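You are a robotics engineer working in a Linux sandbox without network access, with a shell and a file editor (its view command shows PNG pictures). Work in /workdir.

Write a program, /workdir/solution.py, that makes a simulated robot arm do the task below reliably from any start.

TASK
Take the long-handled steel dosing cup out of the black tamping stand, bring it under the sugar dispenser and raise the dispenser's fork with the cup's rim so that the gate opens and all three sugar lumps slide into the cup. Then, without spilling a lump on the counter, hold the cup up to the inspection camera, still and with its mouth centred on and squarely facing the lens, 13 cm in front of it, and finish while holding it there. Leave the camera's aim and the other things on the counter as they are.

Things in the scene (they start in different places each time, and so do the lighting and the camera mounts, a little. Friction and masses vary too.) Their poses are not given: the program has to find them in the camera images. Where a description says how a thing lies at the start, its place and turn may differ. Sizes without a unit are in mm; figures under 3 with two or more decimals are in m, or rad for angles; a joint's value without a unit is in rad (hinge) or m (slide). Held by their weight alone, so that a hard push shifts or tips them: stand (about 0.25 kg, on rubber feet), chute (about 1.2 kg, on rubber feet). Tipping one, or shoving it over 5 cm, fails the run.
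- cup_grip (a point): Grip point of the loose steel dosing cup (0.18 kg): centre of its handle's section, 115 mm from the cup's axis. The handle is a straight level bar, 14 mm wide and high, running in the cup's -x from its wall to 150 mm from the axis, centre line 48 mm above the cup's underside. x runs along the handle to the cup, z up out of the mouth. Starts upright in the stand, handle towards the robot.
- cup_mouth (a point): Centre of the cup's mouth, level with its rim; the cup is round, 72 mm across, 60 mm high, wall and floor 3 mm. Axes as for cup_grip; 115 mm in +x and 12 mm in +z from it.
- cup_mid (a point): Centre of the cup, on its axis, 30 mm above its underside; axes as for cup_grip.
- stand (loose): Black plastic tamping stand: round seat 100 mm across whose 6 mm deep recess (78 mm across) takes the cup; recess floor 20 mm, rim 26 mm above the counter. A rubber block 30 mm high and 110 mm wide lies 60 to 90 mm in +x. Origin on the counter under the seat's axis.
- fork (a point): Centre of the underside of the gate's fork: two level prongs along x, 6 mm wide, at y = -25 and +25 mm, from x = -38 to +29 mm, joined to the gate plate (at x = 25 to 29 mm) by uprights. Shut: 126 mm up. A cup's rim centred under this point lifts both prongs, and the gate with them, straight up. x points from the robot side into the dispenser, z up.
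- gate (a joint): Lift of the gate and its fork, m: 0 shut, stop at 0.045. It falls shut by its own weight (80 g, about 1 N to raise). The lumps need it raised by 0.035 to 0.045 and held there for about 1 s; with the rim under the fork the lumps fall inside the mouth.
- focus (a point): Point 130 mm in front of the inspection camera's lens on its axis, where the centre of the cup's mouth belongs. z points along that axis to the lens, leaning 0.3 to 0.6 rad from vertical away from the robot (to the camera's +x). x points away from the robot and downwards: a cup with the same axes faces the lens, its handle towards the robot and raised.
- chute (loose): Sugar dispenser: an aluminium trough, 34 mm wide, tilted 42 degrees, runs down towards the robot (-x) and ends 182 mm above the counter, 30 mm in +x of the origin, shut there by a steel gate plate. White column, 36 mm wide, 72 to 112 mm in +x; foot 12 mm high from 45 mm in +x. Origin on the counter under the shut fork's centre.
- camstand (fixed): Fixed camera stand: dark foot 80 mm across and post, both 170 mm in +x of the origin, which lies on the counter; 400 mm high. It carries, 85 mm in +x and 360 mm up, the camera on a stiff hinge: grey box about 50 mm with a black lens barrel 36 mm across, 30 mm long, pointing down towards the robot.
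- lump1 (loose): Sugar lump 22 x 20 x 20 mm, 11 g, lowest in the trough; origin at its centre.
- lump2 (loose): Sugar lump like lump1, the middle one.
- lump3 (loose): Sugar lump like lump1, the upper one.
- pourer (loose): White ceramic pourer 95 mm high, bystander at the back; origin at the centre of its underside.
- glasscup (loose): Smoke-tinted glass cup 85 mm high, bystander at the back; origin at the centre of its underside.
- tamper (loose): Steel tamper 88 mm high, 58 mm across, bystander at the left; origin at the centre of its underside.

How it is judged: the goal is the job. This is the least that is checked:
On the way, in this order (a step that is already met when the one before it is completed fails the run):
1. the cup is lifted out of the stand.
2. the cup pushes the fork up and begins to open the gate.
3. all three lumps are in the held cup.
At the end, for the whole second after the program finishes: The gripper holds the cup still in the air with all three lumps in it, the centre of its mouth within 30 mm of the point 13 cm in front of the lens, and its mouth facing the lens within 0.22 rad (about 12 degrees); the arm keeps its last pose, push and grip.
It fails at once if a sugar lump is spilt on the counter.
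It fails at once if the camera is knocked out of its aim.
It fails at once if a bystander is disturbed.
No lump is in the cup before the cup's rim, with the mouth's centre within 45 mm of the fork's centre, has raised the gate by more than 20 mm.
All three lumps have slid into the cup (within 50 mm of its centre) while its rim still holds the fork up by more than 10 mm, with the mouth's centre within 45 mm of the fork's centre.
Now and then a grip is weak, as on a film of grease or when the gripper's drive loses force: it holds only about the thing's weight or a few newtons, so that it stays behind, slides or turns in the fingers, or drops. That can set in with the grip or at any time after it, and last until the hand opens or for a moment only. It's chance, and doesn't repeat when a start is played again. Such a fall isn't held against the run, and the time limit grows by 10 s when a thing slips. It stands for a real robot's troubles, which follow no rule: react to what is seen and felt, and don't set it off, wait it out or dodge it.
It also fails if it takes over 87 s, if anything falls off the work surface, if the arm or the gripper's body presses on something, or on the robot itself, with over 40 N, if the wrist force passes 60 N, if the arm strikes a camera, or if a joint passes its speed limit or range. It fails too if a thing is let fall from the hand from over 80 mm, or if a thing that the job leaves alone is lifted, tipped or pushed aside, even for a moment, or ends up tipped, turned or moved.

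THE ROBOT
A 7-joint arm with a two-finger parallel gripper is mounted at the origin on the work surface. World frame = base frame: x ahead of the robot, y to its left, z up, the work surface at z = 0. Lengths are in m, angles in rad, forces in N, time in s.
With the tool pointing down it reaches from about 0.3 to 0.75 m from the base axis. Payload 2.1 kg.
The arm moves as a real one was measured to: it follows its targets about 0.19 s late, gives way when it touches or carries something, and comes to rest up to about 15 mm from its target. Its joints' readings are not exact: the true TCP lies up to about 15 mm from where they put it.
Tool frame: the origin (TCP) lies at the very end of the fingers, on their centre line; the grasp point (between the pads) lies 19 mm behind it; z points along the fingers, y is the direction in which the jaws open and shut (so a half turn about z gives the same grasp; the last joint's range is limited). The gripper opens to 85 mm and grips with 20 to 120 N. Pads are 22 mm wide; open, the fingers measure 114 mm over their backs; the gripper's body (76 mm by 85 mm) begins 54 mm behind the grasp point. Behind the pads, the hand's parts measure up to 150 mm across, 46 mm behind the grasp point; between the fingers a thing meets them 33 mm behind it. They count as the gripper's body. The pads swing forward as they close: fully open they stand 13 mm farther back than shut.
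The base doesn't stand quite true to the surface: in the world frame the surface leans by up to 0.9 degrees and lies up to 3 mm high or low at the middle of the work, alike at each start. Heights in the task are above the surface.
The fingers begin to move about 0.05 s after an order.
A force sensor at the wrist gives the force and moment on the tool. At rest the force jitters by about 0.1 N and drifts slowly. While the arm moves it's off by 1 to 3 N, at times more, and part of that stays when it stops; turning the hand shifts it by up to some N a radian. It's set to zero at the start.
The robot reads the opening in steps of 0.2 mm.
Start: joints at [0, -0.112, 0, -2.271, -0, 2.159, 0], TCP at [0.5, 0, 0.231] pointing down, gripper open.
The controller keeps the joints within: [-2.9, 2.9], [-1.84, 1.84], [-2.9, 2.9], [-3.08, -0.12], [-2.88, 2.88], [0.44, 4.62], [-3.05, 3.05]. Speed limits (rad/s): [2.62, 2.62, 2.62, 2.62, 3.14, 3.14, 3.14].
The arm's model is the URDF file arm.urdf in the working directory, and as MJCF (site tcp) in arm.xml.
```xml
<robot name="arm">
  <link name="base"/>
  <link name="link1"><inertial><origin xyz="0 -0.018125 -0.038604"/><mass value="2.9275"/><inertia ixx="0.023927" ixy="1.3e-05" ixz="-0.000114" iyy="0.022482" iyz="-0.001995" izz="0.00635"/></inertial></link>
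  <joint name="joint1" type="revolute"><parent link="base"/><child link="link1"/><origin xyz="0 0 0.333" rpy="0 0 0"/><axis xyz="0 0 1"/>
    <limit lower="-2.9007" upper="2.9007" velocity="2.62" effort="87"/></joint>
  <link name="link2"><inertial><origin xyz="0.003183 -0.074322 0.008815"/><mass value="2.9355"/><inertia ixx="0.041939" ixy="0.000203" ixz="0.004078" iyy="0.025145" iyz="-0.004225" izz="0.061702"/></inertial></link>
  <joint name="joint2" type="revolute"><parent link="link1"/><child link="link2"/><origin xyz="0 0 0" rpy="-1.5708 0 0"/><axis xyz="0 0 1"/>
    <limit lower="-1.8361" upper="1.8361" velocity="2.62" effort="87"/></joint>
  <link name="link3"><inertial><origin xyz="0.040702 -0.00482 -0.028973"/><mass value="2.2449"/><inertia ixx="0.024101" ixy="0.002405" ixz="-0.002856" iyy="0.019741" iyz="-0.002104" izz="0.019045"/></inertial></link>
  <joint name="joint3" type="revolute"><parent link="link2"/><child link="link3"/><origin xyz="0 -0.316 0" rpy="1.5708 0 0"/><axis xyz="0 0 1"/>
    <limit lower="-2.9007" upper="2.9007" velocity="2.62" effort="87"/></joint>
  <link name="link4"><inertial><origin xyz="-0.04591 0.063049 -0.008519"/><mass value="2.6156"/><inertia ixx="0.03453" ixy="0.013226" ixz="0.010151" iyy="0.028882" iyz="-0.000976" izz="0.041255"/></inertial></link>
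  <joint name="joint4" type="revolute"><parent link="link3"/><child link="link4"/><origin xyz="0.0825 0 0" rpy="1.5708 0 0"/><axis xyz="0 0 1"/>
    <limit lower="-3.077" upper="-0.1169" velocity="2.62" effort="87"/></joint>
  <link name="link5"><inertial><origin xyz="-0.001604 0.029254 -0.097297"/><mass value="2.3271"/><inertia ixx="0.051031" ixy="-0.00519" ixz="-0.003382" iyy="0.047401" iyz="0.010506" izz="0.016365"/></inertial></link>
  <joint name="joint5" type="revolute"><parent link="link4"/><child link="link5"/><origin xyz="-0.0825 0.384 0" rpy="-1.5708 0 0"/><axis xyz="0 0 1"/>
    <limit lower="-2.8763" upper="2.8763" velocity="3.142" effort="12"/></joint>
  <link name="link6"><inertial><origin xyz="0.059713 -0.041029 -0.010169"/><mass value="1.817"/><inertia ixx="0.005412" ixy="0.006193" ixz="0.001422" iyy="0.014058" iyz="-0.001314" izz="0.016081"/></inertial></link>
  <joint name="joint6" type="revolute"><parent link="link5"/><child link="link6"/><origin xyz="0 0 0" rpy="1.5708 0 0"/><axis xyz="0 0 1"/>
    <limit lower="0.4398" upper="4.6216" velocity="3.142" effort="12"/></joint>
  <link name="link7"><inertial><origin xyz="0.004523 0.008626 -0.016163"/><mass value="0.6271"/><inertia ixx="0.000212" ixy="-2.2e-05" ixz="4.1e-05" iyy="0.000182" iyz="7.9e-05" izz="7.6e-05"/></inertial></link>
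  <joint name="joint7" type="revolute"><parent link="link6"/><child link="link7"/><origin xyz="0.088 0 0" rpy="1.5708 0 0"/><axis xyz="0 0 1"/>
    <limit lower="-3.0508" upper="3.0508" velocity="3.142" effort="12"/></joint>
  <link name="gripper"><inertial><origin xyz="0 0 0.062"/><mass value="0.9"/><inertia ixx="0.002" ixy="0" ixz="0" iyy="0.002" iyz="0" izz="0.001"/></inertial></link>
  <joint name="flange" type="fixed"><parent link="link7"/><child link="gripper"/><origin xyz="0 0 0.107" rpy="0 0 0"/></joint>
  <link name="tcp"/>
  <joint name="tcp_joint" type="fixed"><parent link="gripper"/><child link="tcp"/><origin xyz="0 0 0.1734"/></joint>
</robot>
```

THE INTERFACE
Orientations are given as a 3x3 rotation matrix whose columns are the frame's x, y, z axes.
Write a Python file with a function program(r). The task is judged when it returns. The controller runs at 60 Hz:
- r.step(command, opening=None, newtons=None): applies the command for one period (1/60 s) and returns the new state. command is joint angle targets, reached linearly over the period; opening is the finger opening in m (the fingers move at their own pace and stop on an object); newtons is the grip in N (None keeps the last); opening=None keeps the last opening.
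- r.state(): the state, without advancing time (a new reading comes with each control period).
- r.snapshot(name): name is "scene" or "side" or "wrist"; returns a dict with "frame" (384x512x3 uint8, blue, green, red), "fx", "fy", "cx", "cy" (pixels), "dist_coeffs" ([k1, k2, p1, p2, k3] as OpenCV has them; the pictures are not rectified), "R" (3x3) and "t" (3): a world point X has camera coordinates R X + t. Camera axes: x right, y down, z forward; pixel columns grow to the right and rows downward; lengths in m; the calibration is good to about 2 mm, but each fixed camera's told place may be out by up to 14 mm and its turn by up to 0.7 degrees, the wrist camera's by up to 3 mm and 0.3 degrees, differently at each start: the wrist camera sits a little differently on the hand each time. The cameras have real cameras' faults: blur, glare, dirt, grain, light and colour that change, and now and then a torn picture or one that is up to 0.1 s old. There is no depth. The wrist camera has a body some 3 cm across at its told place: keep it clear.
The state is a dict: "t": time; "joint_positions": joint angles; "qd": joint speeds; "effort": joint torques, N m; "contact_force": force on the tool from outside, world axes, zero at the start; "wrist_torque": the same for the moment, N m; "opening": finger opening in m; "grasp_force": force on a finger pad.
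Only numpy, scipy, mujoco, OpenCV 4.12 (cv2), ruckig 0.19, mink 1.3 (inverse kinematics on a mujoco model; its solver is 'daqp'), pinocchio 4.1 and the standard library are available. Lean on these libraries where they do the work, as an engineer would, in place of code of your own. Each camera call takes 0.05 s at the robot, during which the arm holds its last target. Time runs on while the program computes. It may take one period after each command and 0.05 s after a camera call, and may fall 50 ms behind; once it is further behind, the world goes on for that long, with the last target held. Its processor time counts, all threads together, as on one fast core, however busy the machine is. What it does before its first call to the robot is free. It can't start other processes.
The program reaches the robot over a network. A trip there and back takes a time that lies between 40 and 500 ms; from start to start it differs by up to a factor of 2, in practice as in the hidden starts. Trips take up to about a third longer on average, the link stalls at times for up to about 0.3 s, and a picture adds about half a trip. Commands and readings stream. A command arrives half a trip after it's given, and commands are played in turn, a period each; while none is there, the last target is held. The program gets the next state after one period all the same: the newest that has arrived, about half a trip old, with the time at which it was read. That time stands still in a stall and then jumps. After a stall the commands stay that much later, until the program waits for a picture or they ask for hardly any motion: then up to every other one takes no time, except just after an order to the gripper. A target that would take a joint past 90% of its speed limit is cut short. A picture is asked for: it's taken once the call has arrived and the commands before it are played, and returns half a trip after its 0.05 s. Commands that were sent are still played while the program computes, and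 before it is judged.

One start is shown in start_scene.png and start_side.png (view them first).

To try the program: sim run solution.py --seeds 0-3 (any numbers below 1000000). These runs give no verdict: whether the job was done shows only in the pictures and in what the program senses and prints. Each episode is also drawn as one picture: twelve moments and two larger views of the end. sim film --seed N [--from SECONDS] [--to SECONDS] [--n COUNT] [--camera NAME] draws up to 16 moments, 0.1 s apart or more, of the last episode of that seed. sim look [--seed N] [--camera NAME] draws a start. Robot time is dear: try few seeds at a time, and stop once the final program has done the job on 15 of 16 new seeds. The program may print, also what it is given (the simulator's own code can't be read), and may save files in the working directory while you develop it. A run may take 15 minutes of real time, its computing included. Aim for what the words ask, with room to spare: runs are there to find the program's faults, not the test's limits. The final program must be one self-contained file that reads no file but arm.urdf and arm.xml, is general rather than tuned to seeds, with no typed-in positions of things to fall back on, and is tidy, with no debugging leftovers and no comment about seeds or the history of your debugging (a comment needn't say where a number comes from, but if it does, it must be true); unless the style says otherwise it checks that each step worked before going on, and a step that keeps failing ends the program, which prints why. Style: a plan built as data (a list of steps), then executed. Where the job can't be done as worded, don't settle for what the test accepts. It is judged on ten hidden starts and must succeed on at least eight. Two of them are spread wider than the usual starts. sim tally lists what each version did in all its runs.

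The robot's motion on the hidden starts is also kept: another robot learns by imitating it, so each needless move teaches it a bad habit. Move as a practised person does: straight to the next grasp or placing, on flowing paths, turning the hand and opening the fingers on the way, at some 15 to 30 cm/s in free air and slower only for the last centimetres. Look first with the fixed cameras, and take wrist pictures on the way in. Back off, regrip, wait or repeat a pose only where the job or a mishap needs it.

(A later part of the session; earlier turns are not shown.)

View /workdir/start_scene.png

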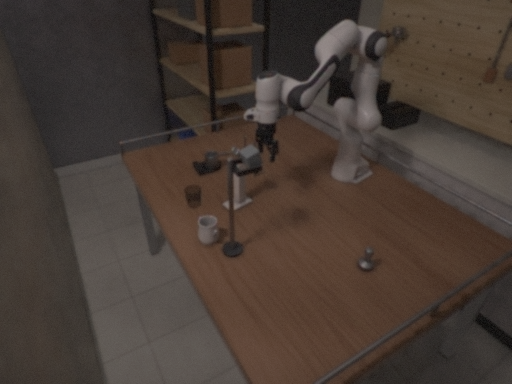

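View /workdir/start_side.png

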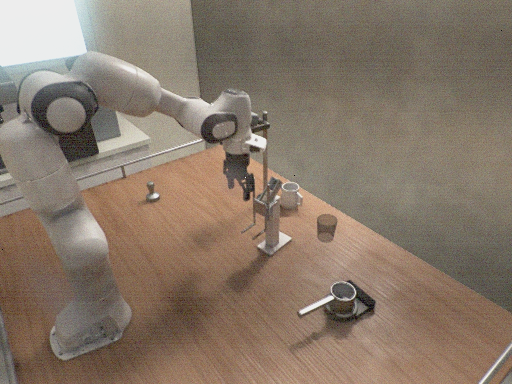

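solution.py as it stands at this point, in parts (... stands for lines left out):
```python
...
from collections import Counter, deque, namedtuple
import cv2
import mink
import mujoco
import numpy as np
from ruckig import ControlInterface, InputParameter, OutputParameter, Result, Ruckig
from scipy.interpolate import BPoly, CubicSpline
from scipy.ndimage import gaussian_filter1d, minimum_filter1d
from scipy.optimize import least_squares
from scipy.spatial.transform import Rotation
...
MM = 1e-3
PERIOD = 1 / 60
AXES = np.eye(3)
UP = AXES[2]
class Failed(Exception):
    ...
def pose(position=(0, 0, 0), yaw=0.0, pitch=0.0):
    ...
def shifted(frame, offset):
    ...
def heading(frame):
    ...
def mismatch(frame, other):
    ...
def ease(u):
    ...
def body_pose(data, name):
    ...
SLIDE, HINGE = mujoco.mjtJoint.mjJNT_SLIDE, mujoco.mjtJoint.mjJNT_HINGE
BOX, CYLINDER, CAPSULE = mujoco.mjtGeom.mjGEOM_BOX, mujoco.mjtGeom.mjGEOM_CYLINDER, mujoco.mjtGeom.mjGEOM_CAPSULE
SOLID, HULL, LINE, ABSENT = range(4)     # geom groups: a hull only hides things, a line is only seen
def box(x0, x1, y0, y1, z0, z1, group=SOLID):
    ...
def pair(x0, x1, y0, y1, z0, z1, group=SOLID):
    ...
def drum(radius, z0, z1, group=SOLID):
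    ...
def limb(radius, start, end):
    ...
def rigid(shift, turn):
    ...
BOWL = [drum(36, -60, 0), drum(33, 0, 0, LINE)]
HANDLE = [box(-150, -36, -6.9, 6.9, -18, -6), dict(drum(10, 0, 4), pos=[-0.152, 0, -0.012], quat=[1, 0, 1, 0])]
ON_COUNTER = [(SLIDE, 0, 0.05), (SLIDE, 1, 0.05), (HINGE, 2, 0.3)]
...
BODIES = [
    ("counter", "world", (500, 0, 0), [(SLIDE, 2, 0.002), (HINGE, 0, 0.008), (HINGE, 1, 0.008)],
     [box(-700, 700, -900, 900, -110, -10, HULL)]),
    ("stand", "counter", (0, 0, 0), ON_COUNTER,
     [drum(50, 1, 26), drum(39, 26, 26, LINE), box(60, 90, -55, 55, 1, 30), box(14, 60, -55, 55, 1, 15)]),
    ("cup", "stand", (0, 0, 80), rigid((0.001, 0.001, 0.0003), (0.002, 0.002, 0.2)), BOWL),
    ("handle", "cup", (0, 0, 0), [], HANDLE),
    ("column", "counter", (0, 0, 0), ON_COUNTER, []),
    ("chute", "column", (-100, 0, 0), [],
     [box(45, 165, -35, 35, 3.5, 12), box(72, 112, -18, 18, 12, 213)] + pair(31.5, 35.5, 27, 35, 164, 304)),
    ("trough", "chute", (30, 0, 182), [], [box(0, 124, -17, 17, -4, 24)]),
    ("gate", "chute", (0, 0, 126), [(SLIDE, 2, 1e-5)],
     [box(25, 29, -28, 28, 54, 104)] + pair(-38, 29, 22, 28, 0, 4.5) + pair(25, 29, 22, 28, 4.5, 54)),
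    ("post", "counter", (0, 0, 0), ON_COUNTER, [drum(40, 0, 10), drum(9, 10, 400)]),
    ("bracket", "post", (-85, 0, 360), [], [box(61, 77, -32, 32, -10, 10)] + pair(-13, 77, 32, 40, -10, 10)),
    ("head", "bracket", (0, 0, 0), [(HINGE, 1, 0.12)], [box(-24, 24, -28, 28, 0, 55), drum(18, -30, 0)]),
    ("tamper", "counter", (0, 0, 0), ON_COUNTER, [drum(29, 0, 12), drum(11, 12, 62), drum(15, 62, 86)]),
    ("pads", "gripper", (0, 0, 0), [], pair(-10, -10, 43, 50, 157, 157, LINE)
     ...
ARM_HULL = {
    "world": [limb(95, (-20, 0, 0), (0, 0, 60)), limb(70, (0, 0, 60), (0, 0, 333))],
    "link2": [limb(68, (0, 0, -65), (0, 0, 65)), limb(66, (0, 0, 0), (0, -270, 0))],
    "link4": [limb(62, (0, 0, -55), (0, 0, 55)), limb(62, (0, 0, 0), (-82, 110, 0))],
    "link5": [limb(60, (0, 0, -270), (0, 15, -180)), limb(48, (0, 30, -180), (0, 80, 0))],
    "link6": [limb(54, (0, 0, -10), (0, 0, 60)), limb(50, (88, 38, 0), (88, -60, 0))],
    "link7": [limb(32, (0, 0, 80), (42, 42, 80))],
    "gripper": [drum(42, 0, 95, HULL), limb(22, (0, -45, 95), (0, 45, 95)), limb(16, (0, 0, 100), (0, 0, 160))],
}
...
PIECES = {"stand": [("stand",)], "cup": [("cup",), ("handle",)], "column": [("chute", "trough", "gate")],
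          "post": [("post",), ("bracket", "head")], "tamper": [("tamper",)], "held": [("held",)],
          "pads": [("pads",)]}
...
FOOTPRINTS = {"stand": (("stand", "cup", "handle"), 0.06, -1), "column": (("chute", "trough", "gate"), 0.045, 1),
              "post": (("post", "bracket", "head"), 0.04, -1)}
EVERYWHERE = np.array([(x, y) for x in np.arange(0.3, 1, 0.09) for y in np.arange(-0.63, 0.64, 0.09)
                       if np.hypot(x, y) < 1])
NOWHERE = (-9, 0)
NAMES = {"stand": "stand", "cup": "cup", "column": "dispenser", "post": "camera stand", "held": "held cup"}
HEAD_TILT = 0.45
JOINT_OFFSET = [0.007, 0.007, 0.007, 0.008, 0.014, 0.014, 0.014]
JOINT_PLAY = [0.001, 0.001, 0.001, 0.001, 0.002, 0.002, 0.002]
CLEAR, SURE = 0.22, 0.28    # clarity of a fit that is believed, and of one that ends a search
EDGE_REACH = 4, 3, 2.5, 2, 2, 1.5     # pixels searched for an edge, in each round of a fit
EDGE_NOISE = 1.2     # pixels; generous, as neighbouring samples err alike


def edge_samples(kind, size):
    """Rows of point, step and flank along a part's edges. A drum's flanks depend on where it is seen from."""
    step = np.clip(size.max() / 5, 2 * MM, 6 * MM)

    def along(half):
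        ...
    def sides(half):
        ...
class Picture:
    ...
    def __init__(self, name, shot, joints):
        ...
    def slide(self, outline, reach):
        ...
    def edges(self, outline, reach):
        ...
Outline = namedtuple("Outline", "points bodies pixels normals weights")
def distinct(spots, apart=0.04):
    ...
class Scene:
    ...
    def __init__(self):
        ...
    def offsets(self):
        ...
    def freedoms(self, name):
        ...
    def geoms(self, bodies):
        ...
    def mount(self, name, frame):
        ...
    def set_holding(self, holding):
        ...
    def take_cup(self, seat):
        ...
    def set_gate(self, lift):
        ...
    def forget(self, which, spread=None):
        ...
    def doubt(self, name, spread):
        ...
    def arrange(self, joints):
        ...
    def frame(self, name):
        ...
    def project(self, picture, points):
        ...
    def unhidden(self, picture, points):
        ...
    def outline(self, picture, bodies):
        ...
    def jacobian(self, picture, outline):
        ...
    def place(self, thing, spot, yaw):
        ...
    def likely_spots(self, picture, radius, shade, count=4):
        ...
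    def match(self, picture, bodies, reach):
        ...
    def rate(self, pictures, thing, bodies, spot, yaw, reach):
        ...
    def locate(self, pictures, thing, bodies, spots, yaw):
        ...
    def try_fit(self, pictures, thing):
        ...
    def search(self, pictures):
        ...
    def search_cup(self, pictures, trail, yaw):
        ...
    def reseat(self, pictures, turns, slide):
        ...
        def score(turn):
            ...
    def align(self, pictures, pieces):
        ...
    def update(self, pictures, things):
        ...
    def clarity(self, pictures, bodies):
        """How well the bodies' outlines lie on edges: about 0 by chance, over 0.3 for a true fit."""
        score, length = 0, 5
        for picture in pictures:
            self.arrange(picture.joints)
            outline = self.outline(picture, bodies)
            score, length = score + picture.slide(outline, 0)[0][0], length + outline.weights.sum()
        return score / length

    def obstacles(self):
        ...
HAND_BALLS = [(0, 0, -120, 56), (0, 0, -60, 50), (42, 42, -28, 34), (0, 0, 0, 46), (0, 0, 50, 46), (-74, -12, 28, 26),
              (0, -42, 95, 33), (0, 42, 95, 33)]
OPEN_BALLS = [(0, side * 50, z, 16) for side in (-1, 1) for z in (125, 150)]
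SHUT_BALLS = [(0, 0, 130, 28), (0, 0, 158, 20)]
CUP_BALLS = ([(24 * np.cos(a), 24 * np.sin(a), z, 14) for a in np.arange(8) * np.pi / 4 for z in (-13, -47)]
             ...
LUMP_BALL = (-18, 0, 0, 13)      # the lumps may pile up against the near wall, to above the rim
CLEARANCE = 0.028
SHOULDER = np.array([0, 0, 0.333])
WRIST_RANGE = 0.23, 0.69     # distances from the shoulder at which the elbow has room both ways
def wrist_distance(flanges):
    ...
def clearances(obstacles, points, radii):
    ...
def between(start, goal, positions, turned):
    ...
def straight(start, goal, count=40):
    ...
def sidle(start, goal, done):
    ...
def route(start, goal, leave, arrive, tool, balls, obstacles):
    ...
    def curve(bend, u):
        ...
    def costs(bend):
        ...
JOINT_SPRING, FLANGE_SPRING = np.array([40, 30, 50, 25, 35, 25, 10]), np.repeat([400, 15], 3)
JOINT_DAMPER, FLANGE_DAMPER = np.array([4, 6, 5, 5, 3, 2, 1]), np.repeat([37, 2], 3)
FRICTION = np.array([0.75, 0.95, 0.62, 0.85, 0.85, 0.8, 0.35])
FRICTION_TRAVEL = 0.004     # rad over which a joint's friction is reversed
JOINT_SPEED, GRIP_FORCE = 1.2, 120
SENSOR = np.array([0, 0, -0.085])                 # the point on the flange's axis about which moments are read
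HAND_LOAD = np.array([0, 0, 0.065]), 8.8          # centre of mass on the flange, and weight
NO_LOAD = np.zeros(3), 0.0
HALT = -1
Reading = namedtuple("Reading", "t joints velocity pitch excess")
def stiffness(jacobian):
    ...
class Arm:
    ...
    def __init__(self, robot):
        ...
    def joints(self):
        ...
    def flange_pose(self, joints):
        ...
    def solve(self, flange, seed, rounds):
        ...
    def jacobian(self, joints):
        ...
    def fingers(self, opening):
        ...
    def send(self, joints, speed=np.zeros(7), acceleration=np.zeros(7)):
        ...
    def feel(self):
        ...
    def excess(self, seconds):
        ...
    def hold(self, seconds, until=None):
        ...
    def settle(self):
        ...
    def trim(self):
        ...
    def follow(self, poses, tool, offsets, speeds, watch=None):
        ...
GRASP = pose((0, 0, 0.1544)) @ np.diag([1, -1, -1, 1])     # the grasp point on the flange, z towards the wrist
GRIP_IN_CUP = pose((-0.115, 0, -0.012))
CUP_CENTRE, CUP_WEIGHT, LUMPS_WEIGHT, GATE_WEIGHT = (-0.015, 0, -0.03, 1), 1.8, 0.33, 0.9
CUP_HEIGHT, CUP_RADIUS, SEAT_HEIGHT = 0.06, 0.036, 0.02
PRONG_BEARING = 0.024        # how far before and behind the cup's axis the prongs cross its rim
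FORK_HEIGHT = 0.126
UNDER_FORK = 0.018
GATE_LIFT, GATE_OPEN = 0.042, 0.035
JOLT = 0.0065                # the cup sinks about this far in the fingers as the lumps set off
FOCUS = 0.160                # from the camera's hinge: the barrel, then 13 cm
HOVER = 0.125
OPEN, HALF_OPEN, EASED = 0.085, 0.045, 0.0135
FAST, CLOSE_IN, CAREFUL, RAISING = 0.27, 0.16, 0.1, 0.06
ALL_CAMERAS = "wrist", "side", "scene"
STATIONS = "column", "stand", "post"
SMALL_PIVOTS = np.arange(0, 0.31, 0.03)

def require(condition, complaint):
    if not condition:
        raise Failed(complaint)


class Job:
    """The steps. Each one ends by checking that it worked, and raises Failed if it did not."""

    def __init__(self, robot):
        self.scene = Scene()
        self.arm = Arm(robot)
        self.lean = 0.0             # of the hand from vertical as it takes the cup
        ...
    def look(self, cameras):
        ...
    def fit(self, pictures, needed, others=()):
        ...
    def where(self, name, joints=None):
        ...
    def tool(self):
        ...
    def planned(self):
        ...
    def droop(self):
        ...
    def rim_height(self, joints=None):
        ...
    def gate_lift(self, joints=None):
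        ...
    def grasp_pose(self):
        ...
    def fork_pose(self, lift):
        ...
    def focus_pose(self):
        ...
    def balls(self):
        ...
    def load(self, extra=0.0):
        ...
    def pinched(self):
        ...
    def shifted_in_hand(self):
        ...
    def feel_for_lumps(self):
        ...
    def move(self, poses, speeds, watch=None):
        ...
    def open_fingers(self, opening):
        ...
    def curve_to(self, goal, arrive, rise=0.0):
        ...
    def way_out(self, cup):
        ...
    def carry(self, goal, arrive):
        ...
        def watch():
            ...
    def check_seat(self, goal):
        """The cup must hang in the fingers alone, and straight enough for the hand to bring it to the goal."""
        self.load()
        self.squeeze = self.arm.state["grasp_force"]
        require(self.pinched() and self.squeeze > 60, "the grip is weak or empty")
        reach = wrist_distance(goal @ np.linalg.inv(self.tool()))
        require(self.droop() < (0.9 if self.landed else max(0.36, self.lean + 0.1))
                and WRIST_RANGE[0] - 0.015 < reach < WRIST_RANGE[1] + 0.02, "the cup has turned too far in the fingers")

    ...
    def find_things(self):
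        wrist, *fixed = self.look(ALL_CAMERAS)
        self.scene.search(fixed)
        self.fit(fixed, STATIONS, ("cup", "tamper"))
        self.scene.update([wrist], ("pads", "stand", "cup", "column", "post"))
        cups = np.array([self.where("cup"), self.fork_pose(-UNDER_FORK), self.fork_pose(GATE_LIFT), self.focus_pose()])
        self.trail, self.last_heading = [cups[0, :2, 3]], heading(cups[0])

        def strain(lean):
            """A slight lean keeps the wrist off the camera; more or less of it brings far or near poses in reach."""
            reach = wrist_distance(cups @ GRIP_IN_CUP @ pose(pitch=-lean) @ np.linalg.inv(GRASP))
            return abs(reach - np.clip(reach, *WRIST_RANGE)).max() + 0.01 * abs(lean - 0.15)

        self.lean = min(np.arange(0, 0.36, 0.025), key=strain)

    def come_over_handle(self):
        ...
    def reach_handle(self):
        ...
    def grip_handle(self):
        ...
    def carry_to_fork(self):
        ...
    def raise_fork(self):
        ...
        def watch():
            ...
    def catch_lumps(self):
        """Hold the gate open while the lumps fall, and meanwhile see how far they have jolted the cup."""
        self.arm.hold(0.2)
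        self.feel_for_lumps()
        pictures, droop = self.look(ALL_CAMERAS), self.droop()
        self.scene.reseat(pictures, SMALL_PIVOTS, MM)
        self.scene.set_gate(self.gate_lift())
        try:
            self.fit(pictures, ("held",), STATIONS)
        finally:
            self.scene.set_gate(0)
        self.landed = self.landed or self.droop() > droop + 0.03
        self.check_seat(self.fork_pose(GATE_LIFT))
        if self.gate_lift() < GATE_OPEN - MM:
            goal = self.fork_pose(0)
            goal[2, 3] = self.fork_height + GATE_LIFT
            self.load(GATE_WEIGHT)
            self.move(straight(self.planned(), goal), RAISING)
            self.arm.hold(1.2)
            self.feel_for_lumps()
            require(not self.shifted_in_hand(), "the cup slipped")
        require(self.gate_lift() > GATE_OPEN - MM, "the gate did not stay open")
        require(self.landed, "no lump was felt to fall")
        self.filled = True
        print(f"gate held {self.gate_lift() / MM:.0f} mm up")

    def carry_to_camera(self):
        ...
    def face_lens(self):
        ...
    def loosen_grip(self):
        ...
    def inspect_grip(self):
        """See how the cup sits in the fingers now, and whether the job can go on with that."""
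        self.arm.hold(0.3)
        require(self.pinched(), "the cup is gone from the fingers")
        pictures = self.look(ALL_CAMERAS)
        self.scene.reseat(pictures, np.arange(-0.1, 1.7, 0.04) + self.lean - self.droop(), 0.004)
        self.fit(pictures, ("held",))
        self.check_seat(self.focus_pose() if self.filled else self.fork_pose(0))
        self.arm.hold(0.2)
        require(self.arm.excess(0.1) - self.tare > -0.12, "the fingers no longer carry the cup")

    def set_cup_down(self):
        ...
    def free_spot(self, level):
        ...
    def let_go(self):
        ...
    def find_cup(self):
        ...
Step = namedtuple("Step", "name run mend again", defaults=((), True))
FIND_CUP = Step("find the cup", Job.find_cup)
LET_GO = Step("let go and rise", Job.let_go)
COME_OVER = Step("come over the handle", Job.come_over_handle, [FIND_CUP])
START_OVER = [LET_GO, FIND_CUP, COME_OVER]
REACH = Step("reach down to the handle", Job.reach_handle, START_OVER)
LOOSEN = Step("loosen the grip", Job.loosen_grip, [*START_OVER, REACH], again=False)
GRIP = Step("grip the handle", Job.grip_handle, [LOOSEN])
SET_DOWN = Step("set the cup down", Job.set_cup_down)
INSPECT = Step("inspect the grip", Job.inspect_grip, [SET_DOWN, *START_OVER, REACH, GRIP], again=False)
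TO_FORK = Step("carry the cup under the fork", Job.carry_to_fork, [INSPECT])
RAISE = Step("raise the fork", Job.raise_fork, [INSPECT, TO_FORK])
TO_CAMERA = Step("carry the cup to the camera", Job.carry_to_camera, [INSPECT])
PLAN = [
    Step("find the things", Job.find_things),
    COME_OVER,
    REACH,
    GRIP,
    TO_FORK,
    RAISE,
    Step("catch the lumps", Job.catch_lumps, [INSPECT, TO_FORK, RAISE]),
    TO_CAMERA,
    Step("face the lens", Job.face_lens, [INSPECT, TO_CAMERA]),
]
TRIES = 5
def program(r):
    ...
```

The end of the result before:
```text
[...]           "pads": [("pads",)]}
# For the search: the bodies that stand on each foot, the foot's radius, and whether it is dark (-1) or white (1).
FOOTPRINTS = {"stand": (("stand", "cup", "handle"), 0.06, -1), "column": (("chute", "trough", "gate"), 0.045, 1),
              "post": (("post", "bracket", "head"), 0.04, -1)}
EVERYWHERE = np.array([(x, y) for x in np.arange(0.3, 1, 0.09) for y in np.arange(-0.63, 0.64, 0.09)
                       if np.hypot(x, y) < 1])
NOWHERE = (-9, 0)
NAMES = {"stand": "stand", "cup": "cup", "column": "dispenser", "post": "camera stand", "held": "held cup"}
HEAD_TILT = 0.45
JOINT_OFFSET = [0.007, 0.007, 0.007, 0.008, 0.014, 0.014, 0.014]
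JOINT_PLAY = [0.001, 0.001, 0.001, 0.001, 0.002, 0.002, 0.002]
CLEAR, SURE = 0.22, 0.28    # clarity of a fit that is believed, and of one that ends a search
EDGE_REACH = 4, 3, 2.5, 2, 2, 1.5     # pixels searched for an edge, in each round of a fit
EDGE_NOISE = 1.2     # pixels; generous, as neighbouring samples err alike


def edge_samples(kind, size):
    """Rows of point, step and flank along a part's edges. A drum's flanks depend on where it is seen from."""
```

```bash
cd /workdir && python - <<'E'
s=open('solution.py').read()
def rep(a,b,n=1):
    global s
    assert s.count(a)==n,(a,s.count(a)); s=s.replace(a,b)
rep('''        self.arm.hold(0.2)
        require(self.arm.excess(0.1) - self.tare > -0.12, "the fingers no longer carry the cup")
''','''        self.arm.hold(0.2)
        if self.way_out(self.where("held")) == 0:      # it is seen to hang clear
            self.tare = self.arm.excess(0.1)
        require(self.arm.excess(0.1) - self.tare > -0.12, "the fingers no longer carry the cup")
''')
rep('''"""The cup must hang in the fingers alone, and straight enough for the hand to bring it to the goal."""''','''"""The grip must be firm, and the cup straight enough in it for the hand to bring it to the goal."""''')
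rep('''("pads", "stand", "cup", "column", "post"))''','''("pads", "stand", "cup", "column", "post"))''')
rep('''    """The steps. Each one ends by checking that it worked, and raises Failed if it did not."""''','''    """The steps, which raise Failed when what is seen or felt shows that they did not work."""''')
rep('''CLEAR, SURE = 0.22, 0.28    # clarity of a fit that is believed, and of one that ends a search
EDGE_REACH = 4, 3, 2.5, 2, 2, 1.5     # pixels searched for an edge, in each round of a fit
EDGE_NOISE = 1.2     # pixels''','''CLEAR, SURE = 0.22, 0.28              # clarity of a fit that is believed, and of one that ends a search
EDGE_REACH = 4, 3, 2.5, 2, 2, 1.5     # pixels searched for an edge, in each round of a fit
EDGE_NOISE = 1.2                      # pixels''')
rep('''"""How well the bodies' outlines lie on edges: about 0 by chance, over 0.3 for a true fit."""''','''"""How well the bodies' outlines lie on edges: about 0.1 by chance, and mostly over 0.3 for a true fit."""''')
open('solution.py','w').write(s)
E
sim run solution.py --seeds 100-103
```

```text
seed 100: ran (16.19 s, 1.2 s of it while the program computed)
  peaks (forces smoothed over 0.04 s; joint_speed as a share of its limit): {'wrist_N': 3.27, 'joint_speed': 0.31}
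  printed:
    gate held 37 mm up
    holding the cup 1 mm and 0.00 rad from the camera's focus, as seen
seed 101: ran (19.31 s, 4.12 s of it while the program computed)
  peaks (forces smoothed over 0.04 s; joint_speed as a share of its limit): {'wrist_N': 3.21, 'joint_speed': 0.42}
  printed:
    gate held 39 mm up
    holding the cup 3 mm and 0.01 rad from the camera's focus, as seen
seed 102: ran (18.01 s, 3.08 s of it while the program computed)
  peaks (forces smoothed over 0.04 s; joint_speed as a share of its limit): {'wrist_N': 2.94, 'joint_speed': 0.39}
  printed:
    gate held 41 mm up
    holding the cup 3 mm and 0.00 rad from the camera's focus, as seen
seed 103: ran (20.3 s, 1.35 s of it while the program computed)
  peaks (forces smoothed over 0.04 s; joint_speed as a share of its limit): {'wrist_N': 2.98, 'joint_speed': 0.41}
  printed:
    8.0 s, carry the cup under the fork: the cup slipped
    gate held 42 mm up
    holding the cup 3 mm and 0.01 rad from the camera's focus, as seen
seed 100 drawn, picture: /workdir/pics/film_99_100.png
seed 101 drawn, picture: /workdir/pics/film_99_101.png
seed 102 drawn, picture: /workdir/pics/film_99_102.png
seed 103 drawn, picture: /workdir/pics/film_99_103.png
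4 run
```

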